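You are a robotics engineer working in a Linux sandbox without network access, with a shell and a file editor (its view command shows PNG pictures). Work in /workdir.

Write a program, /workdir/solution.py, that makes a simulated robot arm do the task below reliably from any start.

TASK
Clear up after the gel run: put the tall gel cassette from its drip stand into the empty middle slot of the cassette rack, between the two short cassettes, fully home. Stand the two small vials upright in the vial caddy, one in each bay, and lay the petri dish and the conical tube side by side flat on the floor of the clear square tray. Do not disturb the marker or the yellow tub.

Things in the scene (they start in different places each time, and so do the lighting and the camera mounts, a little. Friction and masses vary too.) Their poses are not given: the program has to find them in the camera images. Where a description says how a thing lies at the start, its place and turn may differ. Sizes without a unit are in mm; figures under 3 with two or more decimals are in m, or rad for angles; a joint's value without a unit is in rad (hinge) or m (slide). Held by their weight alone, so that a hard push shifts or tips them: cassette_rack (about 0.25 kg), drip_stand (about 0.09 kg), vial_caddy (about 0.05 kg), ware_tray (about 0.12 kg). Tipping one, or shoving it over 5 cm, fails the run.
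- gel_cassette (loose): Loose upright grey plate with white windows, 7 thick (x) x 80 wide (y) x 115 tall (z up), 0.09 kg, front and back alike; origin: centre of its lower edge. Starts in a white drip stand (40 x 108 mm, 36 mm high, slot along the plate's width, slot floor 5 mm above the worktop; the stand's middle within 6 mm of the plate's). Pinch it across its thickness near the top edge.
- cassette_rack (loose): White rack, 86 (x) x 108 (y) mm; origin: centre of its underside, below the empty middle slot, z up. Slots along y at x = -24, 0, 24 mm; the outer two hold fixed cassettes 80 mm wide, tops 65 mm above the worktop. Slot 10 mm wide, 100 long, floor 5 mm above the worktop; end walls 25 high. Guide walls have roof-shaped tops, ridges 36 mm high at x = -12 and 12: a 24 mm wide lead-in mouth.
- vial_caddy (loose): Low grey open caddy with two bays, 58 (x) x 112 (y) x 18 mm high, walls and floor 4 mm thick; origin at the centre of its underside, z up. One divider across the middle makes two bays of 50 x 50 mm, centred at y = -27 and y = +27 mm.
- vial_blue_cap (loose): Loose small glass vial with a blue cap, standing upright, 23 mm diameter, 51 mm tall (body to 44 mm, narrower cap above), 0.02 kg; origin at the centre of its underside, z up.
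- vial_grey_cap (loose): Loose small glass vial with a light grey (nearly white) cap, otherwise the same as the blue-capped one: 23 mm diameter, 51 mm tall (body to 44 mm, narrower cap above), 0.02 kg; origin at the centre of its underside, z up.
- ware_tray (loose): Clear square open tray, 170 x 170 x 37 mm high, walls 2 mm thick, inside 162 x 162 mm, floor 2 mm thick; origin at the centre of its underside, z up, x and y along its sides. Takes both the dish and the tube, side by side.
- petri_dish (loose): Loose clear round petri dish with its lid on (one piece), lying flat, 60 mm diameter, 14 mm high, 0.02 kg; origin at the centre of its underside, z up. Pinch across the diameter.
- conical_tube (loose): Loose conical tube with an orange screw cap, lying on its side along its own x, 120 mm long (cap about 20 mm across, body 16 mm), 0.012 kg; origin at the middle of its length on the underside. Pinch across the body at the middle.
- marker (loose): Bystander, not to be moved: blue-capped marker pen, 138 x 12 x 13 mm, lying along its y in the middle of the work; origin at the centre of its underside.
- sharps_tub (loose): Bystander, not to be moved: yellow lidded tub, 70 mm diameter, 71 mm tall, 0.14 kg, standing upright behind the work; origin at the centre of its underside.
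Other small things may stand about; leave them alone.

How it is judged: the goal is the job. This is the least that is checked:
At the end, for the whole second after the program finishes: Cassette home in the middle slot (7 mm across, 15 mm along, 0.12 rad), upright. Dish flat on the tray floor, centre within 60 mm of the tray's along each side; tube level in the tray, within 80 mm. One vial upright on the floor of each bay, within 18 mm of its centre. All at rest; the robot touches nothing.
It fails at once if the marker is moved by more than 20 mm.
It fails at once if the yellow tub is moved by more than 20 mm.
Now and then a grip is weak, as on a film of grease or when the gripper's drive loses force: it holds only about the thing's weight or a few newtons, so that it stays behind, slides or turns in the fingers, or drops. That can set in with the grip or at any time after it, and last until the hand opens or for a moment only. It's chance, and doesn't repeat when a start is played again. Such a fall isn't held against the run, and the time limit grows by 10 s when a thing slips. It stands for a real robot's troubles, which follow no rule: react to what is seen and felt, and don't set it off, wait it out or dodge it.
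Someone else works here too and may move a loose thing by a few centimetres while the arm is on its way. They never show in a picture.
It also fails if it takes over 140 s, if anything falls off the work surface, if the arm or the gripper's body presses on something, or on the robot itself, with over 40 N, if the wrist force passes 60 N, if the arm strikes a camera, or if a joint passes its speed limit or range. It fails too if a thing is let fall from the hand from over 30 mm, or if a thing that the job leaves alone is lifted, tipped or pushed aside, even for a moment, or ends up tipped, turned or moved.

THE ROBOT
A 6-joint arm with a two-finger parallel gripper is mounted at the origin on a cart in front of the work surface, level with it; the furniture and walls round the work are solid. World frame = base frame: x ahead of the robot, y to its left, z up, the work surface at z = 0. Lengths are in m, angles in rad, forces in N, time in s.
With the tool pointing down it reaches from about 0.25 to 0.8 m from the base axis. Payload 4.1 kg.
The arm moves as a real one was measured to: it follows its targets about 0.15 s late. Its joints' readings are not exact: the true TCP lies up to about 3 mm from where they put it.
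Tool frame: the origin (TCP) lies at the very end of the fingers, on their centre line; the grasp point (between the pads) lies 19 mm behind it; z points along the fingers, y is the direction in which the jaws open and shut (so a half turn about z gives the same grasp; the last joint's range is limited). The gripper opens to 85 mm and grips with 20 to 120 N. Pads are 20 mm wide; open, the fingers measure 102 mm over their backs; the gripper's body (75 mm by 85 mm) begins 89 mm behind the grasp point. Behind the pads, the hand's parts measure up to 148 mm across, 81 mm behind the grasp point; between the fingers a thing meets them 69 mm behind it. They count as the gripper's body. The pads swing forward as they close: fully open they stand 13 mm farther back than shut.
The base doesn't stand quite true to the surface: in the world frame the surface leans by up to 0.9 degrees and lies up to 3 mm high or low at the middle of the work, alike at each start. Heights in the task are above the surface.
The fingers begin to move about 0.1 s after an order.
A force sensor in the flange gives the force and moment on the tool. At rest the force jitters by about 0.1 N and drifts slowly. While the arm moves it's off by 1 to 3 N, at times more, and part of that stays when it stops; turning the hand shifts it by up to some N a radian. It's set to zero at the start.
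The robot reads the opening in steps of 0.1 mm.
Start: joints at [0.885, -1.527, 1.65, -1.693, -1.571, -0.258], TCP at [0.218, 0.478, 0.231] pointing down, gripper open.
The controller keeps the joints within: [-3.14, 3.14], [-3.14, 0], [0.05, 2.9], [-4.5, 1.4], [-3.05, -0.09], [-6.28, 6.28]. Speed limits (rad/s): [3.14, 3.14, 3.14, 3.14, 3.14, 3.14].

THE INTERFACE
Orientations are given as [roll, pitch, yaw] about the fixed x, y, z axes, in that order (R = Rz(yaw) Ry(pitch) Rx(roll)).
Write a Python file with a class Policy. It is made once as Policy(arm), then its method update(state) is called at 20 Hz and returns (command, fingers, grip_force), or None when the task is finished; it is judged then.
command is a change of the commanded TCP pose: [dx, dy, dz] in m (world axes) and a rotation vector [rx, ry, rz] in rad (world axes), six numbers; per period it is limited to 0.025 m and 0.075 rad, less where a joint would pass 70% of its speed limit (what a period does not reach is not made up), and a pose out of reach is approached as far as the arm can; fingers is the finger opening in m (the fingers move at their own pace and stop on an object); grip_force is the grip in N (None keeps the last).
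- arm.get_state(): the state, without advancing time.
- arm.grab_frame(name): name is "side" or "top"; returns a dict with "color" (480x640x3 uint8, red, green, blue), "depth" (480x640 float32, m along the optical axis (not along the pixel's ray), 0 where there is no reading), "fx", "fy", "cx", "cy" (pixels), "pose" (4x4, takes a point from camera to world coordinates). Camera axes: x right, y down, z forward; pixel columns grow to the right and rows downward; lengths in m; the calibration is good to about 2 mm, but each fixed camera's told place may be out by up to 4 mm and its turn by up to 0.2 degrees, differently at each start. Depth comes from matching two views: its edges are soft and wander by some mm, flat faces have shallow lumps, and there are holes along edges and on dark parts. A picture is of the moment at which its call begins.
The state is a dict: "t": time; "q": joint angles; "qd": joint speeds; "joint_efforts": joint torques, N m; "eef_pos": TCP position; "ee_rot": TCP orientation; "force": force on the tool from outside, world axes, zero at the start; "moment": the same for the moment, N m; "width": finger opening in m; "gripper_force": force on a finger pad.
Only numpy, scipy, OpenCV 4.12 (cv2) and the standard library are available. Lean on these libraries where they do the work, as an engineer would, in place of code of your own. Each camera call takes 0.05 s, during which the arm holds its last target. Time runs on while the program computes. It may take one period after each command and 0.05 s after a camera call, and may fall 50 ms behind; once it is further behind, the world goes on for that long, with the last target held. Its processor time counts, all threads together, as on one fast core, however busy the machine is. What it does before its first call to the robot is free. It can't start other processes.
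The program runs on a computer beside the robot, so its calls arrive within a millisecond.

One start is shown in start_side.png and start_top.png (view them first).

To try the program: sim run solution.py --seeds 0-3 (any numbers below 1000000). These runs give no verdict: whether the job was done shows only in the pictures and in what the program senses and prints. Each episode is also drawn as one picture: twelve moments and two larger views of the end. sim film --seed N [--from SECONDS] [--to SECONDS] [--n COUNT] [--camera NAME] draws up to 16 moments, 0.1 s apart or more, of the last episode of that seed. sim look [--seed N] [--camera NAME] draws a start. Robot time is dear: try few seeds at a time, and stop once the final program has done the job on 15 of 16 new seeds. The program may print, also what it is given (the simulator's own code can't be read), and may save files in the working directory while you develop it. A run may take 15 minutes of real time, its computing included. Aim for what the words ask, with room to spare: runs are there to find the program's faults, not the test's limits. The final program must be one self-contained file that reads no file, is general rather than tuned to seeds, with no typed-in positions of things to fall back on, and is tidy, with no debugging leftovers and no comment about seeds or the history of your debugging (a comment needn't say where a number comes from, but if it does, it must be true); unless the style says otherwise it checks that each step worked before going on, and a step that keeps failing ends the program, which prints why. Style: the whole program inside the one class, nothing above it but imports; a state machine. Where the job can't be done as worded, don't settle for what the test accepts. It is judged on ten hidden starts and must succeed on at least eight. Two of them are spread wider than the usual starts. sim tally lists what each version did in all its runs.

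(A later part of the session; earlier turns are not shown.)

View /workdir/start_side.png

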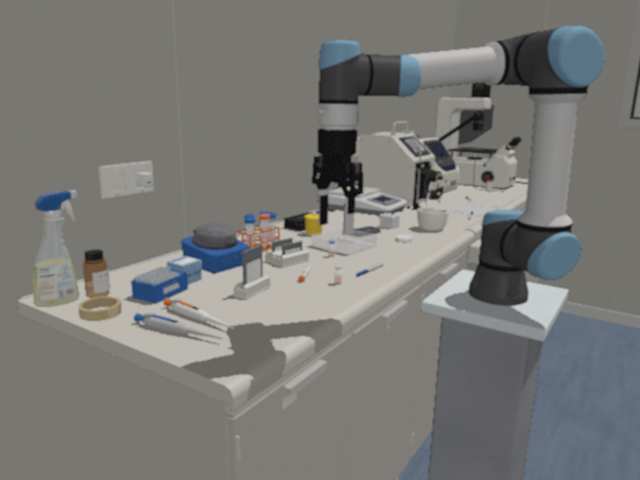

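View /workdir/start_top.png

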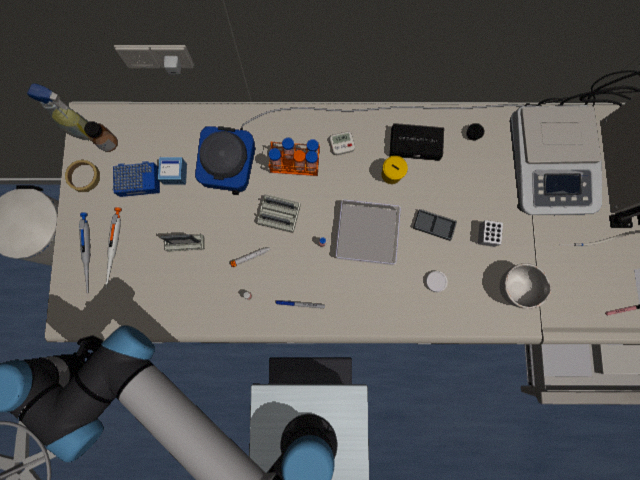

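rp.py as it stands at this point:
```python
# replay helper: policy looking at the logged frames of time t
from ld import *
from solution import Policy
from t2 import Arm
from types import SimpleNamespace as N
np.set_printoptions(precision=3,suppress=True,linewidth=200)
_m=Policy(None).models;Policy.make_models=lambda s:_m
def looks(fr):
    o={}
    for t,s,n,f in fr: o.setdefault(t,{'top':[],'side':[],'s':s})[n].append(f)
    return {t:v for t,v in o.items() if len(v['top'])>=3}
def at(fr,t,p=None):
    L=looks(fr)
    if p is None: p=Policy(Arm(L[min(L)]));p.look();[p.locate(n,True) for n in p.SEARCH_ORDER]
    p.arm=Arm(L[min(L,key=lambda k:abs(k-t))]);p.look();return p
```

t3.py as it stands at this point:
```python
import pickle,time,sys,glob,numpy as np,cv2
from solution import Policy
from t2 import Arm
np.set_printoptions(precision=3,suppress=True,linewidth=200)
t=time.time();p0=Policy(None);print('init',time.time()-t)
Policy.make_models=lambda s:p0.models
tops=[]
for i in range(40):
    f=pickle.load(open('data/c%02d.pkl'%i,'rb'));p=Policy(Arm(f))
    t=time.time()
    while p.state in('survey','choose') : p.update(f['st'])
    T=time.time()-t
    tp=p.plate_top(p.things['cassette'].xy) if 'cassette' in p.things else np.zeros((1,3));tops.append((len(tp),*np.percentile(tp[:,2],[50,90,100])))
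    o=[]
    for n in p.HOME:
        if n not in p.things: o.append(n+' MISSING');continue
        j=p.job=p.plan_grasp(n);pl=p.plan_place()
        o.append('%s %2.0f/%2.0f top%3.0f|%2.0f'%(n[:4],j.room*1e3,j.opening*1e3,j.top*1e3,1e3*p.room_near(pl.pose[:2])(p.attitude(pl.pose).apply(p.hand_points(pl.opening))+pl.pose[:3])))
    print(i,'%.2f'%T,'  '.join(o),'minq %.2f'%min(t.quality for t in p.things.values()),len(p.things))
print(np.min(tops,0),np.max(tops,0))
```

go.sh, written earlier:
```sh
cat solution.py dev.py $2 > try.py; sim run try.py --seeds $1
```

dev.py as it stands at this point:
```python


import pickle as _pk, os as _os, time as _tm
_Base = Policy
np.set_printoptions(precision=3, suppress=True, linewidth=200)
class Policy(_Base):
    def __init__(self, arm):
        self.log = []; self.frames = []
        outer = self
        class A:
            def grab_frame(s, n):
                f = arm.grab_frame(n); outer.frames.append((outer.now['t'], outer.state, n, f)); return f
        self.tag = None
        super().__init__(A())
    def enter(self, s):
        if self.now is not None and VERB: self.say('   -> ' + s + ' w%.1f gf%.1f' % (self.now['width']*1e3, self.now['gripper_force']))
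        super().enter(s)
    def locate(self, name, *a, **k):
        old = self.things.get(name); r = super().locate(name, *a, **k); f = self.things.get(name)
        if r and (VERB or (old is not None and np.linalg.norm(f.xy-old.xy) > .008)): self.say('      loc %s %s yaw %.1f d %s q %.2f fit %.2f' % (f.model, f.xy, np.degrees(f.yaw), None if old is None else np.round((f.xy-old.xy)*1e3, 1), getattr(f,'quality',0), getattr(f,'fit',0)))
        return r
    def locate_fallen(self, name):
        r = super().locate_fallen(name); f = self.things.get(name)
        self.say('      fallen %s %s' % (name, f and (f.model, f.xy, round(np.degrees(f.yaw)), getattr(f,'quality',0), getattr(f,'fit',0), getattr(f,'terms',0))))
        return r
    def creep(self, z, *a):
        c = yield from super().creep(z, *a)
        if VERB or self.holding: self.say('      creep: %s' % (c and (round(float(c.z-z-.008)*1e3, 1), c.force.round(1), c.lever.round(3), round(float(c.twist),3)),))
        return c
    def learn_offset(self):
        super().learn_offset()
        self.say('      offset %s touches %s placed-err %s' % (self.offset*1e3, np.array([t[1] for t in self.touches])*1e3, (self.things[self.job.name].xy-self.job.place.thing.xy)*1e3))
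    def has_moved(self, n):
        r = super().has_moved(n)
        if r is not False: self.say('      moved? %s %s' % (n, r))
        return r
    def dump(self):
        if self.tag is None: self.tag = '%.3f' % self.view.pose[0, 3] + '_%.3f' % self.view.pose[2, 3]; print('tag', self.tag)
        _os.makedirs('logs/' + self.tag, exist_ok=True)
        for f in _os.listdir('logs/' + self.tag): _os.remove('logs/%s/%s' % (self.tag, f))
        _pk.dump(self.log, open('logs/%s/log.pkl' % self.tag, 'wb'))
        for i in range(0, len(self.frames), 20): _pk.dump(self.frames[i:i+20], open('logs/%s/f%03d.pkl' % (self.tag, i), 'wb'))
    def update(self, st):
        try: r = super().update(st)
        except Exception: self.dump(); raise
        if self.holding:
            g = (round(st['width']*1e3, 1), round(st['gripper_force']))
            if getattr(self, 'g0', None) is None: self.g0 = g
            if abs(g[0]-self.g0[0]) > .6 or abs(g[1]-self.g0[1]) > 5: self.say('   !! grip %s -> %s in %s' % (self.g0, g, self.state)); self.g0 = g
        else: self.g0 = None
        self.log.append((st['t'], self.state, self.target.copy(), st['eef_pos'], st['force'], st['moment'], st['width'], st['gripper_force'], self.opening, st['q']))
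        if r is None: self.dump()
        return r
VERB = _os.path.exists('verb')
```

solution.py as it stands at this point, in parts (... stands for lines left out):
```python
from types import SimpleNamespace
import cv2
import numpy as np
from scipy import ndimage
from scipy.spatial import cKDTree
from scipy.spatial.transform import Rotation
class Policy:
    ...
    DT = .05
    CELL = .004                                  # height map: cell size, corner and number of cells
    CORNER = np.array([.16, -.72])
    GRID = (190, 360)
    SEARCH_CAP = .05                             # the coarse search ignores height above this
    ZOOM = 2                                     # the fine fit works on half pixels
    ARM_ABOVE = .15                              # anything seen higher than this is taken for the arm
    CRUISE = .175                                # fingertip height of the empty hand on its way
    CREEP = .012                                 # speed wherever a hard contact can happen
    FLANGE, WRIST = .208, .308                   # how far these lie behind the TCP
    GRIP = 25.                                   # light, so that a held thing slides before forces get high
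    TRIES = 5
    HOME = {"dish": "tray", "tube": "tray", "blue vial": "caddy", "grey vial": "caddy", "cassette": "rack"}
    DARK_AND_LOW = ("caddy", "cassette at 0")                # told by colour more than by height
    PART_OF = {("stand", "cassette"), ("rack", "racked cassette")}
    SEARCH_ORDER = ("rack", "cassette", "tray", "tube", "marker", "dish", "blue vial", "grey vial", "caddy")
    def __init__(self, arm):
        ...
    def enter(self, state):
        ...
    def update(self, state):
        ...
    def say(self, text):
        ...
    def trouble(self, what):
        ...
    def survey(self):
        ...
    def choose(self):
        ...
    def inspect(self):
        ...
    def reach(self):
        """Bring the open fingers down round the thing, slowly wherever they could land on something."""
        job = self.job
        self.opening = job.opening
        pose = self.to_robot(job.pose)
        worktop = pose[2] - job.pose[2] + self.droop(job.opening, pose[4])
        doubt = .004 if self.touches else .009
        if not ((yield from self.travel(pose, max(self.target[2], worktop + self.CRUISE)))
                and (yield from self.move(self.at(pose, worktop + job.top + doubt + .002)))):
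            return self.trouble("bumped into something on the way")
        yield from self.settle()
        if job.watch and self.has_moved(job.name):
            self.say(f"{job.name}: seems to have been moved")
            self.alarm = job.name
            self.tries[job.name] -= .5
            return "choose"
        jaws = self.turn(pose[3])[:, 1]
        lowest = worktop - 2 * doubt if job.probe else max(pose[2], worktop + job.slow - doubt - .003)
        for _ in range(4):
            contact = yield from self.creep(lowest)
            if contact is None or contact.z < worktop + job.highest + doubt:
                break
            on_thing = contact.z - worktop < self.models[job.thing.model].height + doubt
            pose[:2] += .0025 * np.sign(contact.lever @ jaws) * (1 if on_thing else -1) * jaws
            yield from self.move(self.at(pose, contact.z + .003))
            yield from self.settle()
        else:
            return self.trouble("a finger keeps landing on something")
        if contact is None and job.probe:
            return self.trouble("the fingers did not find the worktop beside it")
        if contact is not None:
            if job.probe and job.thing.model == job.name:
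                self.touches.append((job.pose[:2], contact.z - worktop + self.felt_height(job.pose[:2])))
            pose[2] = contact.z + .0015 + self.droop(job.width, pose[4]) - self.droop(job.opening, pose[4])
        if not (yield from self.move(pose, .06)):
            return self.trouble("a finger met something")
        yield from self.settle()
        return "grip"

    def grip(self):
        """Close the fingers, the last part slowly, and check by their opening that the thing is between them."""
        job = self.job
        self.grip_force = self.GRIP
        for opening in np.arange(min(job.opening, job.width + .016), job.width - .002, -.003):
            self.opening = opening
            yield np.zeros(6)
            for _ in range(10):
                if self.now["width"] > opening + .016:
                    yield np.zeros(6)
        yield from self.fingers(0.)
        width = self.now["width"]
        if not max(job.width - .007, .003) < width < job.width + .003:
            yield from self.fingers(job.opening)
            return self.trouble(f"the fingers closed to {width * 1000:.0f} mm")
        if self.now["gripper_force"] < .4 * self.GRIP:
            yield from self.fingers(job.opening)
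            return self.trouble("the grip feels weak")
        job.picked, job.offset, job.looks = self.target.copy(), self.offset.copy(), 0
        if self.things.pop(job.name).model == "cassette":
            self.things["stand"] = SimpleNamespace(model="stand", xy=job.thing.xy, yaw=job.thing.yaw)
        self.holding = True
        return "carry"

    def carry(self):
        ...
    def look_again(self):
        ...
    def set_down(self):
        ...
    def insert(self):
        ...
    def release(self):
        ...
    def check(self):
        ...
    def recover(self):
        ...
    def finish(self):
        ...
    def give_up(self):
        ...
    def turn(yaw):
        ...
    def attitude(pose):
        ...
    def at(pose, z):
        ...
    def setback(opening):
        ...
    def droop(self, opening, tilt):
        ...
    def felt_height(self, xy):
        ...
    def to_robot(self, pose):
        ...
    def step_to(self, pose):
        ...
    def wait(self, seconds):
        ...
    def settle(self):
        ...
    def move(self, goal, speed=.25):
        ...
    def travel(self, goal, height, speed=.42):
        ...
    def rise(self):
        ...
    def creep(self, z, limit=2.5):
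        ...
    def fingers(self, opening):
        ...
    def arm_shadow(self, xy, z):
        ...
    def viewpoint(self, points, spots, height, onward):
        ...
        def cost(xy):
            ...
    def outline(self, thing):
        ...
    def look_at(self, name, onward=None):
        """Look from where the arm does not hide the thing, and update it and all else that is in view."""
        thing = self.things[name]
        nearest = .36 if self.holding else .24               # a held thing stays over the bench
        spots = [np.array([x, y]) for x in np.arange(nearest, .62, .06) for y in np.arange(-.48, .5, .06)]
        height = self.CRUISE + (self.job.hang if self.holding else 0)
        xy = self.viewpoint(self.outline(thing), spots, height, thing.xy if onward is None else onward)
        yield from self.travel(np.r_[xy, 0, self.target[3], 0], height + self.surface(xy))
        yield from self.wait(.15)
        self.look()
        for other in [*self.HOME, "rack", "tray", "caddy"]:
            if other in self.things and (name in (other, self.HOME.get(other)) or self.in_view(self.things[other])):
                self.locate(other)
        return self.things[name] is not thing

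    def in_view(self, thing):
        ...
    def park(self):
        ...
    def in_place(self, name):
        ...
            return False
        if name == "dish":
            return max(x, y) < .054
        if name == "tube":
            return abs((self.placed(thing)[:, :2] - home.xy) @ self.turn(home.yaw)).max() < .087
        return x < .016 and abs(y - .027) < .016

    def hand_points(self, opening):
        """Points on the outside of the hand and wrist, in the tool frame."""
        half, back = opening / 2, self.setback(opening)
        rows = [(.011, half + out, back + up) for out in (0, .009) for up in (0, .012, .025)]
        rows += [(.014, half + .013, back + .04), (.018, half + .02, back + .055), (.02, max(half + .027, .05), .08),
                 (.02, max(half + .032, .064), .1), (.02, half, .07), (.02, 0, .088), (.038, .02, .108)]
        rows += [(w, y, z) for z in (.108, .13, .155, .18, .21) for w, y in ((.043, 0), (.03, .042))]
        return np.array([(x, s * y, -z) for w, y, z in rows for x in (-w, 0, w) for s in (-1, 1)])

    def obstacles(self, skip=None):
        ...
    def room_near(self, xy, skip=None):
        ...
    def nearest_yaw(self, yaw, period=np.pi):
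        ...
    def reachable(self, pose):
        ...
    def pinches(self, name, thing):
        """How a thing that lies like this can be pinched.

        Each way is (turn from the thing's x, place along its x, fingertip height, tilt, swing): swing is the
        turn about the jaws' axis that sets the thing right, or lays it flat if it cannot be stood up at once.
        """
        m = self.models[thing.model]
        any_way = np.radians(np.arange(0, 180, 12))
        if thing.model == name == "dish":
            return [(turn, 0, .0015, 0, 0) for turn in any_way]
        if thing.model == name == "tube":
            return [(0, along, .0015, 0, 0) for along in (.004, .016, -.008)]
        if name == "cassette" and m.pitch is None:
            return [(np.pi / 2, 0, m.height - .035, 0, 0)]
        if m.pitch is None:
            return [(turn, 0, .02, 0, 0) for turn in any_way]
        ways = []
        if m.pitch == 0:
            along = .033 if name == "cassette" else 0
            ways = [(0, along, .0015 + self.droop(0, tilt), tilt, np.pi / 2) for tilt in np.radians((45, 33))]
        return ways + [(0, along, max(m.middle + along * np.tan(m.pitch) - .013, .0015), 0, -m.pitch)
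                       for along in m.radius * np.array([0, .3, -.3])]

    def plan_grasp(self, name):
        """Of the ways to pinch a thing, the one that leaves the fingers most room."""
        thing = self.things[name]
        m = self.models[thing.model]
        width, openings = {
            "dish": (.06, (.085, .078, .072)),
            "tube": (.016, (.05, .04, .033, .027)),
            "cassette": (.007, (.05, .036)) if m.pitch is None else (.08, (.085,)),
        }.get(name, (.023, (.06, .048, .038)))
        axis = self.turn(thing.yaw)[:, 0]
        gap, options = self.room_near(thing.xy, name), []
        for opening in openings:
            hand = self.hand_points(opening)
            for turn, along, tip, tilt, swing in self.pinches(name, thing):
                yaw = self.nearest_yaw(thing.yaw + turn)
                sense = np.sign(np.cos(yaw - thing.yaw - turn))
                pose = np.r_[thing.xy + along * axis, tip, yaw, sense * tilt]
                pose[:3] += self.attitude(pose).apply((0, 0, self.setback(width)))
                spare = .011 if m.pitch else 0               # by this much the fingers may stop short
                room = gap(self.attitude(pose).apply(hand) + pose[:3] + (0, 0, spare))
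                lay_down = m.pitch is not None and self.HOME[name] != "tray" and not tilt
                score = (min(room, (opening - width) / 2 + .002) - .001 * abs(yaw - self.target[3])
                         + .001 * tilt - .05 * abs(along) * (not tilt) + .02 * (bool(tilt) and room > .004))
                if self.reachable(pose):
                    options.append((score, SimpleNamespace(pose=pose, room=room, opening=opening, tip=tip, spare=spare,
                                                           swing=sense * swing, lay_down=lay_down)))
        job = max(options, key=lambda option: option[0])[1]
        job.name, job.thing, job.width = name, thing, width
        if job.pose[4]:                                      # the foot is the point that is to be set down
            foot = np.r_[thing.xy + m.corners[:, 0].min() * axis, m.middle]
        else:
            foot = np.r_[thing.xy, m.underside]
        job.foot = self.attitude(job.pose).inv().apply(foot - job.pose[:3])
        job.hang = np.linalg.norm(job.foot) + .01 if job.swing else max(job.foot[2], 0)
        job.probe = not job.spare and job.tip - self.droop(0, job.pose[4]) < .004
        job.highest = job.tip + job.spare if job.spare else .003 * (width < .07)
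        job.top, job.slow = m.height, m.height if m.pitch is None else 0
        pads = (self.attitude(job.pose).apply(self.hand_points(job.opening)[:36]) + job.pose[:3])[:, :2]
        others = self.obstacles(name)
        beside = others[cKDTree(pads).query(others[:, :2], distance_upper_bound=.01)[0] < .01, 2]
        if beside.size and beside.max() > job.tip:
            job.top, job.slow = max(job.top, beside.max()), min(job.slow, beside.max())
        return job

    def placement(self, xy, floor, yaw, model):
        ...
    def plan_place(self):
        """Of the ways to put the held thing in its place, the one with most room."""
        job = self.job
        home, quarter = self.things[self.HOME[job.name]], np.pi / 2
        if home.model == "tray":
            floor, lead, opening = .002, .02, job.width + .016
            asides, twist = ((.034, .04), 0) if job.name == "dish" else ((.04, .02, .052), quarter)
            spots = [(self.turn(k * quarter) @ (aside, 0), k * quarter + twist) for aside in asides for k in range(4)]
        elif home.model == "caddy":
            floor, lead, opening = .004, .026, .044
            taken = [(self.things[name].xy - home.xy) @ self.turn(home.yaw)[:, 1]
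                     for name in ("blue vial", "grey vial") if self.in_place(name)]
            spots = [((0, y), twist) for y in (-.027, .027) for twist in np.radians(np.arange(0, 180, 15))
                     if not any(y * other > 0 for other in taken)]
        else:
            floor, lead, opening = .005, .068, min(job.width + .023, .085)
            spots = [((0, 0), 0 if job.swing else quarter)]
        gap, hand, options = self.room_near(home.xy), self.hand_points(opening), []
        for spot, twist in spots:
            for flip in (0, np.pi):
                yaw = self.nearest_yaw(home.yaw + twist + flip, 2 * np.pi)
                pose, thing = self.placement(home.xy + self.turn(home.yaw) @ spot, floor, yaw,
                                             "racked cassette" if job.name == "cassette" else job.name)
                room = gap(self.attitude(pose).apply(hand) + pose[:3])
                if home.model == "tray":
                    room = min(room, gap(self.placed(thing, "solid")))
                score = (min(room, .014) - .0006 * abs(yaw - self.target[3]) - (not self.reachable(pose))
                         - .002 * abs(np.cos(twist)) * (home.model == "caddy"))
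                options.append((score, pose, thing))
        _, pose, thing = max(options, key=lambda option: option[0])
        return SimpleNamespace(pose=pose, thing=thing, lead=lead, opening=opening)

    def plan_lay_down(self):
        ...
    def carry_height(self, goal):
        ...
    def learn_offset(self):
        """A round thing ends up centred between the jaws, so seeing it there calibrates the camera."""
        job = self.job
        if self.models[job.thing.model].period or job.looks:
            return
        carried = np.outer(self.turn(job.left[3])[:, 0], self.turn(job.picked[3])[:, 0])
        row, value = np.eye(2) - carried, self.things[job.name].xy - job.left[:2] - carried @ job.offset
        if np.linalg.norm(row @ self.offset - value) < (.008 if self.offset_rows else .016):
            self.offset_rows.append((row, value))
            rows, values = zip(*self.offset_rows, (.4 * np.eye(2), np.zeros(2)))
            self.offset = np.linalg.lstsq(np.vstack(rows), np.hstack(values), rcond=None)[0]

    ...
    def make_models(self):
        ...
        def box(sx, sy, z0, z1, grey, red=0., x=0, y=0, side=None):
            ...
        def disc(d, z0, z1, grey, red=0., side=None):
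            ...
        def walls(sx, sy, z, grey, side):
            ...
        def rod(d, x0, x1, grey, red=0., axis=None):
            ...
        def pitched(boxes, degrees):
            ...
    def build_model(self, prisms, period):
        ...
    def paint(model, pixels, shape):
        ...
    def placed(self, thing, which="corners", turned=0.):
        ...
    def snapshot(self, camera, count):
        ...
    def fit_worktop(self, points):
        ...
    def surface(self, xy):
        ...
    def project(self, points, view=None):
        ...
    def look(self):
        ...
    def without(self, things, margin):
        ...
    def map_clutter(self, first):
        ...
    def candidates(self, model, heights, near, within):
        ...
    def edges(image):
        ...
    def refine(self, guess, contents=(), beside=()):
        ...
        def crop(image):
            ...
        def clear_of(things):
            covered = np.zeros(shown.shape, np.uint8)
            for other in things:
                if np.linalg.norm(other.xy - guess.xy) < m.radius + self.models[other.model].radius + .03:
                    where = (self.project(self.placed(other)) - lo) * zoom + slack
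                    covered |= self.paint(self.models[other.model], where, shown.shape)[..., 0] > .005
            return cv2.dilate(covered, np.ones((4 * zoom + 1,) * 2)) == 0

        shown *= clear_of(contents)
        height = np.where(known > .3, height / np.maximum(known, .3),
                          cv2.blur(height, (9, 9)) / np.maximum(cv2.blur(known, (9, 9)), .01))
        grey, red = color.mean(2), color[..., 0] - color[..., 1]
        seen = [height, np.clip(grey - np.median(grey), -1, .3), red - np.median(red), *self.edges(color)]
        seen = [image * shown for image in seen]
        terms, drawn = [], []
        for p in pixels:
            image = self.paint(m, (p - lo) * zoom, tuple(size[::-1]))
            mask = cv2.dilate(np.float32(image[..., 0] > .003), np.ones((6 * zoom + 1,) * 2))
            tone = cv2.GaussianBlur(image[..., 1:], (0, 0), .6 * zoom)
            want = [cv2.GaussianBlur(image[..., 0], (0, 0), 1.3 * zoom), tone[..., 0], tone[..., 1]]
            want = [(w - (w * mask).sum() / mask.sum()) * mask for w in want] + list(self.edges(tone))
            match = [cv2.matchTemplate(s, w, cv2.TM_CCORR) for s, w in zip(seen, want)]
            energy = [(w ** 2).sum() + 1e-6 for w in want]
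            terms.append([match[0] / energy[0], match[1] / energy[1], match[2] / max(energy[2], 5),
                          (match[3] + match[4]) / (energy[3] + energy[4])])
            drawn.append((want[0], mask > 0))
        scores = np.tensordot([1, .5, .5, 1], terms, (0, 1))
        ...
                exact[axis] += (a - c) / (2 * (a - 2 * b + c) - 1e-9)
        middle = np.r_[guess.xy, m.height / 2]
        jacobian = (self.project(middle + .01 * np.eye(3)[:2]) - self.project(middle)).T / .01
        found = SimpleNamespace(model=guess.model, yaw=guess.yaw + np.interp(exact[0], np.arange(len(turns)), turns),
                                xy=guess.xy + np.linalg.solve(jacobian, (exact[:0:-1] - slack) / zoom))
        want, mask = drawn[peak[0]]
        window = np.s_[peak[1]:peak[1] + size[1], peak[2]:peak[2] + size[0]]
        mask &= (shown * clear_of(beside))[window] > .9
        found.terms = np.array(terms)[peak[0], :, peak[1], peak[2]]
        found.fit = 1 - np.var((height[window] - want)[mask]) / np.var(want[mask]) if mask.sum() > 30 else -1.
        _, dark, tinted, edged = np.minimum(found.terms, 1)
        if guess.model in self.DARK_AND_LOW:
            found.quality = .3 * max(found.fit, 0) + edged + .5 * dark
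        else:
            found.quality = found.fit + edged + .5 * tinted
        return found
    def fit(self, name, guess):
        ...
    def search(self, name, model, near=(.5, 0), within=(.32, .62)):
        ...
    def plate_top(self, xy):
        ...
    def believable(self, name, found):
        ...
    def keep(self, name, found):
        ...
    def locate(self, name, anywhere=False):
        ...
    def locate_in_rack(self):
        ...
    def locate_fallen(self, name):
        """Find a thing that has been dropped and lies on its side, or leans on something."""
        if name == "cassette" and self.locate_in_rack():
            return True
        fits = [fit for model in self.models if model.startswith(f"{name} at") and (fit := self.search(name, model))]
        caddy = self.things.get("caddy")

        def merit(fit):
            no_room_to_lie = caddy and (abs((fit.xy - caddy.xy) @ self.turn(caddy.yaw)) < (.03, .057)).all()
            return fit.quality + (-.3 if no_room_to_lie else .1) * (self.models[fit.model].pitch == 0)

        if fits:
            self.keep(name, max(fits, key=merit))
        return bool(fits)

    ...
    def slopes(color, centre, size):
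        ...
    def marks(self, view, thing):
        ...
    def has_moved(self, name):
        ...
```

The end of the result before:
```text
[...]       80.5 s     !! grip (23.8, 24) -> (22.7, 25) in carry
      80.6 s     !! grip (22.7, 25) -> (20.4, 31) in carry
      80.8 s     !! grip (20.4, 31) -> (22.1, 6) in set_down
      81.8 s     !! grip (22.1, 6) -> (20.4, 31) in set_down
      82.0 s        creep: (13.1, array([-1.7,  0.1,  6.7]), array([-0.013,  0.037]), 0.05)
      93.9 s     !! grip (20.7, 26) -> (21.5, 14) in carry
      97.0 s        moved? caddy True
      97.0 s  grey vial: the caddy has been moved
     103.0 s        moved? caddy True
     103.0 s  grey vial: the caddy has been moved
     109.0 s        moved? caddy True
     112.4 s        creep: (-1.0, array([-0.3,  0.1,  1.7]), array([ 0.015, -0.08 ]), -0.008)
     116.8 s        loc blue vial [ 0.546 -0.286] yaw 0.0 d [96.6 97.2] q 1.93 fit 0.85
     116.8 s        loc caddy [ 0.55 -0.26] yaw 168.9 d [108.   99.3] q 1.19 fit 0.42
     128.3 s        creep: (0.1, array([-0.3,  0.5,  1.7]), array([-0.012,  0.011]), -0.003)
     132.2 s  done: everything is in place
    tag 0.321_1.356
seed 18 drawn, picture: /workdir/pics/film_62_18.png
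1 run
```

```bash
cd /workdir; python3 - <<'E'
s=open('solution.py').read()
def R(a,b):
    global s
    assert s.count(a)==1,(s.count(a),a)
    s=s.replace(a,b)
def B(a,b,new):
    global s
    i=s.index(a);j=s.index(b,i) if b else len(s)
    s=s[:i]+new+s[j:]
R("< width < job.width + .003:","< width < job.width + .0005:")
R('''        ways = []
        if m.pitch == 0:''','''        if "vial" in name and self.over_caddy(thing):        # by the raised end, clear of the caddy's rim
            return [(0, np.copysign(along, m.pitch), .0205, 0, -m.pitch) for along in (.008, .012)]
        ways = []
        if m.pitch == 0:''')
B('''        caddy = self.things.get("caddy")

        def merit''','''        return bool(fits)''','''        if fits:
            self.keep(name, max(fits, key=lambda fit: fit.quality + (self.models[fit.model].pitch == 0)
                                * (-.3 if self.over_caddy(fit) else .1)))
''')
R('''    def hand_points(''','''    def over_caddy(self, thing):
        caddy = self.things.get("caddy")
        return caddy is not None and (abs((thing.xy - caddy.xy) @ self.turn(caddy.yaw)) < (.032, .059)).all()

    def hand_points(''')
R("job.highest = job.tip + job.spare if job.spare else","job.highest = min(job.tip + job.spare, m.middle) if job.spare else")
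R('''                self.locate(other)
        return''','''                if not self.locate(other) and other == name:
                    self.locate(name, anywhere=True)
        return''')
open('solution.py','w').write(s)
E
sed -i 's/self.dn=getattr(self,.dn.,\[\])/self.dn=getattr(self,"dn",["blue vial"])/' x3.py; bash go.sh 18-18 x3.py | cut -c1-220; bash go.sh 19-24 | cut -c1-170 | grep -v -e "in place$" -e drawn
```

```text
seed 18: ran (121.14 s, 5.64 s of it while the program computed)
  peaks (forces smoothed over 0.04 s; joint_speed as a share of its limit): {'wrist_N': 10.57, 'joint_speed': 0.48}; upsets: ['cassette_rack was moved 35 mm at 3.3 s']
  printed:
      14.0 s        creep: (1.4, array([-1.7,  1.4,  8.9]), array([-0.008,  0.01 ]), -0.01)
      16.5 s        loc rack [0.577 0.144] yaw 161.2 d [30.3 16.8] q 1.54 fit 0.91
      16.5 s  blue vial: in place
      16.5 s        offset [1.958 1.626] touches [] placed-err [3.128 0.221]
      19.8 s        moved? grey vial None
      28.4 s        creep: (16.1, array([ 0.3, -0.4,  2.7]), array([-0.02 ,  0.049]), 0.094)
      33.6 s        fallen grey vial ('grey vial at 20', array([ 0.424, -0.339]), 286, np.float32(1.4230994), np.float32(0.8229218), array([0.551, 0.421, 0.351, 0.425], dtype=float32))
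      40.4 s     !! grip (23.1, 24) -> (22.3, 24) in carry
      40.5 s     !! grip (22.3, 24) -> (21.7, 23) in carry
      40.5 s     !! grip (21.7, 23) -> (20.3, 25) in carry
      45.4 s        creep: (1.5, array([-0.2,  0.1,  2.6]), array([-0.015,  0.028]), 0.044)
      61.1 s        moved? caddy True
      61.1 s  grey vial: the caddy has been moved
      67.4 s        moved? caddy True
      67.4 s  grey vial: the caddy has been moved
      73.7 s        moved? caddy True
      76.8 s        creep: (3.1, array([0.3, 0.4, 3.5]), array([-0.006, -0.063]), -0.094)
      81.1 s        fallen blue vial ('blue vial at 20', array([ 0.439, -0.38 ]), 9, np.float32(1.29351), np.float32(0.76911557), array([0.623, 0.967, 0.45 , 0.299], dtype=float32))
      81.1 s        loc caddy [ 0.433 -0.36 ] yaw 17.2 d [-9.2 -0.9] q 0.99 fit 0.55
      94.6 s        creep: (1.6, array([-0.6,  0.6,  5.5]), array([-0.028, -0.003]), -0.048)
     114.3 s        creep: (6.8, array([0.1, 0. , 3.3]), array([ 0.032, -0.041]), 0.057)
     119.8 s  done: everything is in place
    tag 0.321_1.356
seed 18 drawn, picture: /workdir/pics/film_63_18.png
1 run
seed 19: ran (81.24 s, 2.89 s of it while the program computed)
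  peaks (forces smoothed over 0.04 s; joint_speed as a share of its limit): {'wrist_N': 29.81, 'joint_speed': 0.52}
  printed:
       4.4 s        moved? dish None
      11.9 s        creep: (0.8, array([-1.7, -0.5,  7.3]), array([-0.043, -0.009]), 0.006)
      14.7 s        offset [ 1.053 -0.517] touches [1.739] placed-err [ 0.942 -1.171]
      26.8 s        creep: (0.2, array([-1.9, -0.1,  8.6]), array([-0.019, -0.002]), -0.006)
      29.9 s        offset [ 1.053 -0.517] touches [1.739 2.003] placed-err [3.128 1.249]
      41.3 s        creep: (0.3, array([-0.6,  0.8,  6.9]), array([-0.023,  0.009]), 0.006)
      44.0 s        offset [2.656 5.565] touches [1.739 2.003] placed-err [3.429 6.541]
      47.3 s        moved? grey vial None
      55.6 s        creep: (-0.3, array([-0.6,  0.7,  6.8]), array([-0.026,  0.011]), -0.006)
      58.1 s        offset [3.109 5.685] touches [1.739 2.003] placed-err [ 1.706 -0.213]
      68.0 s     !! grip (5.8, 27) -> (6.7, 7) in carry
      68.0 s     !! grip (6.7, 7) -> (5.2, 31) in carry
      76.0 s        creep: (4.9, array([-0.9, -0.8,  5.5]), array([0.   , 0.008]), 0.025)
    tag 0.331_1.358
seed 20: ran (90.62 s, 4.92 s of it while the program computed)
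  peaks (forces smoothed over 0.04 s; joint_speed as a share of its limit): {'wrist_N': 23.73, 'joint_speed': 0.49}; upsets: ['cassette_rack was moved 26 mm at 11.5 s']
  printed:
      16.2 s        creep: (1.6, array([-2.8, -0.2, 14.1]), array([-0.051,  0.009]), -0.016)
      19.5 s        loc rack [ 0.585 -0.138] yaw 0.2 d [-21.2  15.6] q 1.59 fit 0.91
      19.5 s        offset [-1.285 -0.256] touches [2.139] placed-err [-1.634  0.49 ]
      27.1 s     !! grip (13.9, 25) -> (15.6, 8) in carry
      33.9 s     !! grip (15.6, 8) -> (16.1, 0) in set_down
      34.0 s        creep: (-0.8, array([-0.4, -0.3,  8.9]), array([-0.014, -0.004]), -0.009)
      36.8 s        offset [-1.285 -0.256] touches [2.139 3.695] placed-err [-2.981 -6.039]
      50.1 s        creep: (1.3, array([0.6, 1. , 3.4]), array([-0.019,  0.005]), 0.002)
      52.8 s        loc blue vial [ 0.626 -0.377] yaw 0.0 d [ 2.9 -9.4] q 1.55 fit 0.90
      52.8 s        offset [-1.285 -0.256] touches [2.139 3.695] placed-err [ 2.875 -9.421]
      64.1 s        creep: (0.7, array([-0.5,  0.7,  6. ]), array([-0.025,  0.019]), 0.009)
      67.3 s        offset [ 0.322 -3.512] touches [2.139 3.695] placed-err [ 3.553 -3.175]
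      85.3 s        creep: (0.3, array([-0.8,  2.9,  7.8]), array([-0.011, -0.019]), -0.019)
    tag 0.357_1.354
seed 21: ran (85.03 s, 2.62 s of it while the program computed)
  peaks (forces smoothed over 0.04 s; joint_speed as a share of its limit): {'wrist_N': 25.74, 'joint_speed': 0.41}
  printed:
       4.3 s        moved? dish None
      15.2 s        creep: (2.1, array([-1.6,  0.8,  9.2]), array([-0.033,  0.012]), -0.022)
      18.3 s        offset [ 1.105 -0.113] touches [-11.404] placed-err [ 1.222 -0.733]
      32.5 s        creep: (1.7, array([-2. ,  1.3,  8.8]), array([-0.012,  0.006]), 0.008)
      35.4 s        offset [ 1.105 -0.113] touches [-11.404 -10.597] placed-err [-2.002  4.163]
      48.4 s        creep: (-1.4, array([-1.6, -0.1,  7.8]), array([0.001, 0.003]), -0.02)
      51.3 s        offset [1.853 2.037] touches [-11.404 -10.597] placed-err [1.438 3.266]
      62.6 s        creep: (-0.1, array([-1.4, -0.7,  9.1]), array([-0.011, -0.001]), -0.003)
      65.7 s        offset [2.248 1.836] touches [-11.404 -10.597] placed-err [ 1.54 -0.85]
      80.0 s        creep: (0.3, array([-0.6,  1.4, 10.6]), array([-0.01 ,  0.001]), 0.01)
    tag 0.350_1.364
seed 22: ran (81.75 s, 2.85 s of it while the program computed)
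  peaks (forces smoothed over 0.04 s; joint_speed as a share of its limit): {'wrist_N': 20.78, 'joint_speed': 0.4}
  printed:
      13.8 s        creep: (0.8, array([-3.5,  1.9,  9.5]), array([-0.041,  0.003]), -0.022)
      16.7 s        offset [-0.595 -0.366] touches [0.36] placed-err [-0.948 -1.999]
      30.3 s        creep: (0.4, array([-3. ,  0.7, 10.6]), array([-0.021,  0.01 ]), 0.025)
      33.0 s        offset [-0.595 -0.366] touches [0.36  0.577] placed-err [ 1.101 -2.065]
      43.6 s        creep: (-0.4, array([-0.9,  0.6,  7.3]), array([-0.022,  0.016]), -0.006)
      46.5 s        offset [-0.249 -2.49 ] touches [0.36  0.577] placed-err [ 0.036 -2.467]
      58.9 s        creep: (0.4, array([-1.4,  1.1,  9.1]), array([-0.009,  0.013]), 0.009)
      62.1 s        offset [-0.862 -3.307] touches [0.36  0.577] placed-err [-0.78  -1.697]
      77.1 s        creep: (0.2, array([-0.8, -1.8,  7.2]), array([-0.005, -0.002]), 0.018)
    tag 0.354_1.364
seed 23: ran (94.93 s, 2.83 s of it while the program computed)
  peaks (forces smoothed over 0.04 s; joint_speed as a share of its limit): {'wrist_N': 23.23, 'joint_speed': 0.54}; upsets: ['cassette_rack was moved 27 mm at 17.4 s']
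  printed:
      13.7 s        creep: (1.0, array([-2.2, -1.4,  9.4]), array([-0.032,  0.006]), 0.039)
      17.8 s        offset [3.226 0.314] touches [1.804] placed-err [ 3.996 -0.908]
      32.5 s        creep: (0.8, array([-1.8, -0.4,  7.6]), array([-0.021, -0.002]), -0.009)
      36.4 s        offset [3.226 0.314] touches [1.804 2.773] placed-err [ 2.664 -2.099]
      37.5 s        loc rack [ 0.51  -0.283] yaw 161.9 d [20.7 16.8] q 1.55 fit 0.90
      48.1 s        creep: (0.4, array([-1.7,  0.4, 12. ]), array([-0.022,  0.002]), 0.029)
      50.5 s        offset [4.137 3.747] touches [1.804 2.773] placed-err [2.371 3.048]
      61.0 s        creep: (0.2, array([-0.9, -0.5, 10. ]), array([-0.03 ,  0.004]), 0.03)
      63.9 s        offset [4.044 3.564] touches [1.804 2.773] placed-err [-0.638 -0.641]
      73.5 s     !! grip (5.8, 27) -> (6.7, 6) in carry
      73.8 s     !! grip (6.7, 6) -> (3.5, 0) in carry
      73.9 s  cassette: slipped out of the fingers
      90.3 s        creep: (-0.3, array([-0.1,  1.7,  8.4]), array([-0.004,  0.007]), 0.006)
    tag 0.334_1.358
seed 24: ran (89.1 s, 3.6 s of it while the program computed)
  peaks (forces smoothed over 0.04 s; joint_speed as a share of its limit): {'wrist_N': 29.41, 'joint_speed': 0.55}; upsets: ['cassette_rack was moved 35 mm at 14.1 s']
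  printed:
       6.1 s        moved? dish True
       6.1 s  dish: seems to have been moved
      17.5 s        creep: (1.3, array([-1. ,  0.1,  1.7]), array([-0.038,  0.012]), -0.043)
      20.4 s        offset [-1.902 -1.585] touches [5.31] placed-err [-3.076 -0.857]
      34.5 s        creep: (1.4, array([ 0.2, -0.1,  4.1]), array([-0.033,  0.027]), -0.009)
      37.6 s        offset [-1.902 -1.585] touches [5.31  4.851] placed-err [3.389 6.139]
      38.6 s        loc rack [ 0.625 -0.111] yaw 0.2 d [-32.1 -14.2] q 1.75 fit 0.89
      49.2 s        creep: (0.1, array([-0.8, -0.2,  2. ]), array([-0.011,  0.017]), 0.021)
      51.9 s        loc blue vial [0.506 0.28 ] yaw 0.0 d [-2.1 10.9] q 1.87 fit 0.91
      51.9 s        offset [-1.902 -1.585] touches [5.31  4.851] placed-err [-2.057 10.86 ]
      62.8 s        creep: (0.1, array([-1.6, -0.3,  8.3]), array([-0.026, -0.015]), -0.016)
      65.9 s        offset [-2.842  1.346] touches [5.31  4.851] placed-err [-1.075  3.524]
      83.5 s        creep: (0.2, array([-0.6,  0.9,  6.1]), array([-0.005,  0.002]), -0.011)
    tag 0.350_1.337
6 run
```

```bash
cd /workdir; cat > an.py <<'E'
from rp import *
import os
rows=[]
for tag in sorted(os.listdir('logs')):
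    log,fr=load(tag)
    if sum(1 for a,b in zip(log,log[1:]) if a[1]=='release' and b[1]!='release')!=5 or not any(r[1]=='insert' for r in log): continue
    L=looks(fr);ts=sorted(L);p=at(fr,0);p.map_clutter(True);start={n:t.xy.copy() for n,t in p.things.items()}
    q=Policy(Arm(L[ts[-1]]));q.plane=p.plane;q.look()
    for n in ('tray','dish','blue vial','grey vial'): q.locate(n,True)
    for i,(a,b) in enumerate(zip(log,log[1:])):
        if a[1]=='grip' and b[1]=='carry':
            n=min(('dish','blue vial','grey vial','tube','cassette'),key=lambda n:np.linalg.norm(start[n]-a[2][:2]))
            if n not in q.things: continue
            r=next(r for r in log[i:] if r[1]=='release')
            v1,v2=[np.array([np.cos(x[2][3]),np.sin(x[2][3])]) for x in (a,r)];u2=np.array([-v2[1],v2[0]])
            d2=q.things[n].xy-r[2][:2];d1=start[n]-a[2][:2]
            rows.append((tag,n,a[2][:2],r[2][:2],v1,v2,d1,d2,p.view.pose[:2,3]))
            print(tag,'%-9s'%n,'pick',a[2][:2],'%4.0f'%np.degrees(a[2][3]),'place',r[2][:2],'%4.0f'%np.degrees(r[2][3]),'jaw %5.1f pad %5.1f'%(d2@u2*1e3,(d2@v2-d1@v1)*1e3))
pickle.dump(rows,open('rows.pkl','wb'))
E
python3 an.py; cat > an2.py <<'E'
import pickle,numpy as np
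np.set_printoptions(precision=2,suppress=True,linewidth=200)
rows=pickle.load(open('rows.pkl','rb'));tags=sorted({r[0] for r in rows});n=len(tags)
def feat(tag,xy,yawv,cam,name,mode):
    F=np.zeros((2,2*n));k=tags.index(tag);F[:,2*k:2*k+2]=np.eye(2);d=xy-np.array([.48,0])
    G=[F]
    if 's' in mode: G.append(np.array([[d[0],0,d[1],0],[0,d[1],0,d[0]]]))
    if 't' in mode: G.append(np.array([[yawv[0],-yawv[1]],[yawv[1],yawv[0]]]))
    if 'v' in mode: G.append(((xy-cam)*('vial' in name))[:,None])
    if 'p' in mode: S=np.zeros((2,n));S[:,k]=d*.3;G.append(S)
    return np.hstack(G)
for mode in ('','s','t','v','p','st','sp'):
    A=[];b=[]
    for tag,name,p1,p2,v1,v2,d1,d2,cam in rows:
        u2=np.array([-v2[1],v2[0]]);f1,f2=feat(tag,p1,v1,cam,name,mode),feat(tag,p2,v2,cam,name,mode)
        A+=[u2@f2,v2@f2-v1@f1];b+=[u2@d2*1e3,(v2@d2-v1@d1)*1e3]
    A=np.array(A);b=np.array(b);x=np.linalg.lstsq(np.vstack([A,.05*np.eye(A.shape[1])]),np.r_[b,np.zeros(A.shape[1])],rcond=None)[0]
    print(mode,'rms',np.sqrt(((A@x-b)**2).sum()/(len(b)-A.shape[1])),x[2*n:])
E
python3 an2.py
```

```text
0.331_1.358 dish      pick [0.44  0.383]   48 place [0.587 0.357]   81 jaw  -1.1 pad  -1.2
0.331_1.358 blue vial pick [ 0.483 -0.023]  168 place [ 0.702 -0.109]  248 jaw   1.9 pad  -5.9
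0.331_1.358 grey vial pick [ 0.382 -0.238]  228 place [ 0.68  -0.164]  247 jaw   2.1 pad   0.2
0.334_1.358 dish      pick [0.507 0.019]   60 place [0.556 0.422]   87 jaw  -4.1 pad  -0.5
0.334_1.358 blue vial pick [ 0.395 -0.182]  180 place [0.525 0.191]  262 jaw   4.6 pad   0.7
0.334_1.358 grey vial pick [0.42  0.209]  228 place [0.517 0.135]  262 jaw   2.9 pad   1.7
0.336_1.359 dish      pick [ 0.545 -0.144]   60 place [0.555 0.456]   90 jaw  -5.0 pad  -1.6
0.336_1.359 blue vial pick [0.516 0.161]    0 place [ 0.662 -0.088]   68 jaw  -4.9 pad  -4.4
0.336_1.359 grey vial pick [ 0.446 -0.18 ]   72 place [ 0.641 -0.136]   68 jaw  -5.5 pad   0.1
0.350_1.337 dish      pick [ 0.387 -0.21 ]   60 place [ 0.591 -0.24 ]   92 jaw   2.9 pad  -0.4
0.350_1.337 blue vial pick [ 0.547 -0.02 ]  180 place [0.51  0.271]  266 jaw  -4.5 pad -10.7
0.350_1.337 grey vial pick [0.479 0.16 ]  228 place [0.513 0.324]  266 jaw  -3.3 pad  -4.5
0.350_1.364 dish      pick [0.437 0.195]   60 place [ 0.586 -0.334]   93 jaw  -1.3 pad  -0.2
0.350_1.364 blue vial pick [ 0.452 -0.328]  180 place [0.62  0.232]   97 jaw  -2.8 pad   3.7
0.350_1.364 grey vial pick [0.503 0.058]   96 place [0.612 0.284]   98 jaw  -3.3 pad  -0.7
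0.352_1.332 dish      pick [0.553 0.05 ]   60 place [ 0.503 -0.109]   97 jaw   1.5 pad   1.0
0.352_1.332 blue vial pick [0.386 0.19 ]  192 place [ 0.501 -0.369]  105 jaw   2.1 pad   1.8
0.352_1.332 grey vial pick [0.367 0.407]  108 place [ 0.516 -0.423]  105 jaw   3.6 pad  -3.6
0.352_1.354 dish      pick [0.548 0.193]   60 place [0.514 0.065]  101 jaw  -0.1 pad  -1.4
0.352_1.354 blue vial pick [ 0.542 -0.103]  132 place [ 0.661 -0.109]   91 jaw  -1.7 pad  -1.7
0.352_1.354 grey vial pick [0.437 0.401]   96 place [ 0.662 -0.162]   91 jaw  -2.1 pad  -3.0
0.353_1.329 dish      pick [ 0.408 -0.158]   60 place [0.576 0.366]   87 jaw   1.6 pad   0.9
0.353_1.329 blue vial pick [ 0.462 -0.223]  180 place [ 0.564 -0.042]   85 jaw   3.6 pad  -6.1
0.353_1.329 grey vial pick [0.45  0.375]  156 place [ 0.561 -0.093]   85 jaw   5.6 pad  -3.2
0.354_1.364 dish      pick [0.484 0.105]   84 place [ 0.604 -0.094]   96 jaw   1.1 pad  -1.9
0.354_1.364 blue vial pick [ 0.486 -0.326]   12 place [ 0.658 -0.283]   69 jaw  -0.6 pad  -2.4
0.354_1.364 grey vial pick [ 0.478 -0.041]  132 place [ 0.638 -0.331]   69 jaw  -0.8 pad  -3.2
0.357_1.354 dish      pick [ 0.39  -0.356]   60 place [0.586 0.059]   97 jaw   1.8 pad   0.7
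0.357_1.354 grey vial pick [ 0.395 -0.185]  228 place [ 0.635 -0.314]  260 jaw   2.7 pad   1.8
 rms 1.393684169765021 []
s rms 0.9953718900227864 [ 10.99   1.56   2.27 -10.2 ]
t rms 1.4238392089399334 [0.   0.26]
v rms 1.2433471428147158 [3.12]
p rms 1.154651581992814 [ 4.89  7.63  4.78 11.57 -4.87 13.93 16.67 -5.12 16.59 12.37]
st rms 0.9634315806463907 [ 12.14   1.47   2.43 -11.06   0.     0.57]
sp rms 1.0190508773854365 [10.24  1.79  2.38 -9.86  2.48  3.91 -2.33  8.7  -8.38  3.53 -0.72 -8.77 -4.19  9.37]
```

```bash
cd /workdir; python3 - <<'E'
s=open('solution.py').read()
def R(a,b):
    global s
    assert s.count(a)==1,(s.count(a),a)
    s=s.replace(a,b)
def B(a,b,new):
    global s
    i=s.index(a);j=s.index(b,i) if b else len(s)
    s=s[:i]+new+s[j:]
R("doubt = .004 if self.touches else .009","doubt = .004 if self.touches else .011")
R('''                self.touches.append((job.pose[:2], contact.z - worktop + self.felt_height(job.pose[:2])))
''','''                job.touches = [(job.pose[:2], contact.z - worktop + self.felt_height(job.pose[:2]))]
''')
R("job.name, job.thing, job.width = name, thing, width","job.name, job.thing, job.width, job.touches = name, thing, width, []")
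R("        job.picked, job.offset, job.looks =","        self.touches += job.touches\n        job.picked, job.offset, job.looks =")
R('''                if self.reachable(pose):
''','''                if "vial" in name:                           # not turned on the way, camera errors cancel
                    score -= .005 * abs(np.cos(yaw - self.things["caddy"].yaw))
                if self.reachable(pose):
''')
R("((.034, .04), 0)","((.031, .04), 0)")
R('''                score = (min(room, .014) - .0006 * abs(yaw - self.target[3]) - (not self.reachable(pose))
                         - .002 * abs(np.cos(twist)) * (home.model == "caddy"))
''','''                score = min(room, .014) - .0006 * abs(yaw - self.target[3]) - (not self.reachable(pose))
                if home.model == "caddy":                    # jaws across the caddy, clear of the other bay
                    score -= .002 * abs(np.cos(twist))
                if job.name == "dish":                       # a quarter turn shows both axes of the camera's offset
                    score += .002 * abs(np.sin(yaw - job.pose[3]))
''')
R("(.008 if self.offset_rows else .016)","(.01 if self.offset_rows else .02)")
R('''            drawn.append((want[0], mask > 0))
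''','''            drawn.append((want, mask > 0))
''')
R('''        mask &= (shown * clear_of(beside))[window] > .9
        found.terms = np.array(terms)[peak[0], :, peak[1], peak[2]]
''','''        power = [w ** 2 for w in want[:3]] + [want[3] ** 2 + want[4] ** 2]
        in_sight = [max((p * shown[window]).sum() / (p.sum() + 1e-9), .5) for p in power]
        found.terms = np.array(terms)[peak[0], :, peak[1], peak[2]] / in_sight
        mask, want = mask & ((shown * clear_of(beside))[window] > .9), want[0]
''')
open('solution.py','w').write(s)
E
python3 t3.py | awk '/MISS|cannot|^\[/{print} /minq/{m=($(NF-1)<m||!m)?$(NF-1):m; if($NF!=9)print} END{print "minq",m}'
sed -i "s/        if VERB or self.holding: self.say('      creep/        if VERB or (self.holding and (c is None or abs(c.z-z-.008)>.003)): self.say('      creep/" dev.py
bash go.sh 25-32 | cut -c1-170 | grep -v -e ": in place$" -e drawn -e printed
```

```text
[31.     0.076  0.084  0.086] [208.      0.095   0.108   0.113]
minq 1.10
seed 25: ran (91.02 s, 3.72 s of it while the program computed)
  peaks (forces smoothed over 0.04 s; joint_speed as a share of its limit): {'wrist_N': 18.74, 'joint_speed': 0.56}
      17.2 s        offset [-2.436 -0.948] touches [-0.615] placed-err [-1.22 -1.75]
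      32.3 s        offset [-2.436 -0.948] touches [-0.615  0.122] placed-err [ 0.376 -0.423]
      48.4 s        offset [-2.839 -1.066] touches [-0.615  0.122] placed-err [-0.059 -1.557]
      54.4 s     !! grip (20.4, 26) -> (22.5, 2) in carry
      54.7 s     !! grip (22.5, 2) -> (19.7, 0) in carry
      54.7 s     !! grip (19.7, 0) -> (17.2, 0) in carry
      54.8 s     !! grip (17.2, 0) -> (15.9, 0) in carry
      54.8 s  grey vial: slipped out of the fingers
      70.7 s        offset [-3.082 -1.137] touches [-0.615  0.122] placed-err [-0.372 -0.722]
      89.6 s  done: everything is in place
    tag 0.333_1.354
seed 26: ran (105.47 s, 4.37 s of it while the program computed)
  peaks (forces smoothed over 0.04 s; joint_speed as a share of its limit): {'wrist_N': 30.07, 'joint_speed': 0.41}
       5.4 s        moved? dish True
       5.4 s  dish: seems to have been moved
      13.3 s     !! grip (57.8, 28) -> (59.7, 3) in carry
      13.5 s     !! grip (59.7, 3) -> (57.1, 0) in carry
      13.6 s     !! grip (57.1, 0) -> (47.2, 0) in carry
      13.6 s     !! grip (47.2, 0) -> (35.4, 0) in carry
      13.7 s  dish: slipped out of the fingers
      21.0 s        moved? dish None
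      32.0 s        offset [-2.926  0.334] touches [0.727 0.872] placed-err [-3.483  2.972]
      48.2 s        offset [-2.926  0.334] touches [0.727 0.872 1.513] placed-err [ 0.089 -0.002]
      63.0 s        offset [-1.908  2.065] touches [0.727 0.872 1.513] placed-err [3.864 0.089]
      68.9 s     !! grip (20.4, 26) -> (22.5, 2) in carry
      69.1 s     !! grip (22.5, 2) -> (21.7, 0) in carry
      69.2 s     !! grip (21.7, 0) -> (16.4, 5) in carry
      69.3 s  grey vial: slipped out of the fingers
      85.5 s        offset [-1.268  3.242] touches [0.727 0.872 1.513] placed-err [3.124 0.196]
     104.1 s  done: everything is in place
    tag 0.331_1.351
seed 27: ran (83.08 s, 2.48 s of it while the program computed)
  peaks (forces smoothed over 0.04 s; joint_speed as a share of its limit): {'wrist_N': 20.31, 'joint_speed': 0.53}; upsets: ['cassette_rack was moved 32 mm at 3.8 s']
      19.3 s        loc rack [ 0.544 -0.255] yaw 171.8 d [-26.6  18.1] q 1.67 fit 0.89
      19.3 s        offset [ 0.444 -3.235] touches [-5.177] placed-err [ 3.182 -3.748]
      33.6 s        offset [ 0.444 -3.235] touches [-5.177 -3.766] placed-err [ 1.753 -2.47 ]
      48.1 s        offset [ 0.982 -3.155] touches [-5.177 -3.766] placed-err [-0.191 -2.85 ]
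      63.1 s        offset [ 1.515 -2.935] touches [-5.177 -3.766] placed-err [0.601 1.829]
      81.7 s  done: everything is in place
    tag 0.338_1.367
seed 28: ran (85.24 s, 2.99 s of it while the program computed)
  peaks (forces smoothed over 0.04 s; joint_speed as a share of its limit): {'wrist_N': 24.47, 'joint_speed': 0.51}
      13.9 s     !! grip (58.0, 25) -> (59.7, 3) in set_down
      14.0 s     !! grip (59.7, 3) -> (57.1, 33) in set_down
      15.3 s        creep: (4.6, array([-1.8,  1.1, 12.6]), array([-0.017, -0.012]), -0.025)
      18.1 s        offset [-0.761  4.055] touches [-2.457] placed-err [-4.155  4.649]
      33.2 s        offset [-0.761  4.055] touches [-2.457 -2.802] placed-err [0.936 0.733]
      48.3 s        offset [0.537 4.366] touches [-2.457 -2.802] placed-err [1.573 0.859]
      62.9 s        offset [0.731 4.413] touches [-2.457 -2.802] placed-err [0.311 0.541]
      69.5 s     !! grip (5.8, 27) -> (6.6, 12) in carry
      69.6 s     !! grip (6.6, 12) -> (5.4, 33) in carry
      77.5 s        creep: (27.3, array([ 0.6, -0.1,  3.2]), array([ 0.076, -0.02 ]), 0.026)
      80.5 s        creep: (3.4, array([-0.6,  1.2,  7. ]), array([-0.002,  0.015]), -0.009)
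      83.9 s  done: everything is in place
    tag 0.323_1.333
seed 29: ran (85.43 s, 3.33 s of it while the program computed)
  peaks (forces smoothed over 0.04 s; joint_speed as a share of its limit): {'wrist_N': 16.71, 'joint_speed': 0.44}
       5.8 s        moved? dish True
       5.8 s  dish: seems to have been moved
      20.3 s        offset [-0.788  0.322] touches [8.347] placed-err [-0.907  0.172]
      36.6 s        offset [-0.788  0.322] touches [8.347 8.484] placed-err [1.438 0.122]
      51.3 s        offset [1.504 0.831] touches [8.347 8.484] placed-err [2.384 2.537]
      64.5 s        offset [0.755 0.733] touches [8.347 8.484] placed-err [-2.18  1.09]
      83.3 s        loc marker [ 0.401 -0.004] yaw 98.6 d [-1.8 10.1] q 1.69 fit 0.59
      84.0 s  done: everything is in place
    tag 0.349_1.346
seed 30: ran (93.07 s, 3.12 s of it while the program computed)
  peaks (forces smoothed over 0.04 s; joint_speed as a share of its limit): {'wrist_N': 17.81, 'joint_speed': 0.53}
       6.3 s        moved? dish True
       6.3 s  dish: seems to have been moved
      21.9 s        offset [-3.706 -0.999] touches [-3.042] placed-err [-2.108 -2.239]
      37.8 s        offset [-3.706 -0.999] touches [-3.042 -2.298] placed-err [-0.465 -0.778]
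      46.7 s        moved? caddy None
      46.7 s  blue vial: the caddy is out of sight
      49.4 s        moved? caddy None
      55.4 s        offset [-3.706 -0.999] touches [-3.042 -2.298] placed-err [-1.473  1.496]
      64.3 s        moved? caddy None
      64.3 s  grey vial: the caddy is out of sight
      67.2 s        moved? caddy None
      73.0 s        offset [-3.706 -0.999] touches [-3.042 -2.298] placed-err [-0.245  0.226]
      91.7 s  done: everything is in place
    tag 0.318_1.353
seed 31: ran (85.85 s, 2.8 s of it while the program computed)
  peaks (forces smoothed over 0.04 s; joint_speed as a share of its limit): {'wrist_N': 17.17, 'joint_speed': 0.42}; upsets: ['cassette_rack was moved 18 mm at 17.7 s']
      18.3 s        offset [1.123 1.753] touches [-6.674] placed-err [-0.645  2.507]
      22.0 s        moved? tube None
      35.4 s        offset [1.123 1.753] touches [-6.674 -7.725] placed-err [0.962 2.083]
      36.5 s        loc rack [0.582 0.001] yaw 162.5 d [ 0.2 17.6] q 1.60 fit 0.90
      49.1 s        offset [0.101 1.565] touches [-6.674 -7.725] placed-err [-1.393 -0.131]
      65.3 s        offset [0.751 1.685] touches [-6.674 -7.725] placed-err [1.52  0.365]
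      84.5 s  done: everything is in place
    tag 0.321_1.355
seed 32: ran (91.38 s, 2.98 s of it while the program computed)
  peaks (forces smoothed over 0.04 s; joint_speed as a share of its limit): {'wrist_N': 31.29, 'joint_speed': 0.57}
       4.8 s        moved? dish True
       4.8 s  dish: seems to have been moved
      14.8 s        moved? tray None
      14.8 s  dish: the tray is out of sight
      15.2 s     !! grip (58.0, 25) -> (59.5, 6) in look_again
      19.4 s        moved? tray None
      21.9 s     !! grip (59.5, 6) -> (59.2, 14) in set_down
      25.8 s        offset [0. 0.] touches [2.557] placed-err [-5.757  4.555]
      42.5 s        offset [0. 0.] touches [2.557 2.279] placed-err [-0.283  0.61 ]
      57.6 s        offset [1.204 0.098] touches [2.557 2.279] placed-err [1.094 3.022]
      71.1 s        offset [1.21  0.107] touches [2.557 2.279] placed-err [0.043 0.285]
      90.0 s  done: everything is in place
    tag 0.345_1.352
8 run
```

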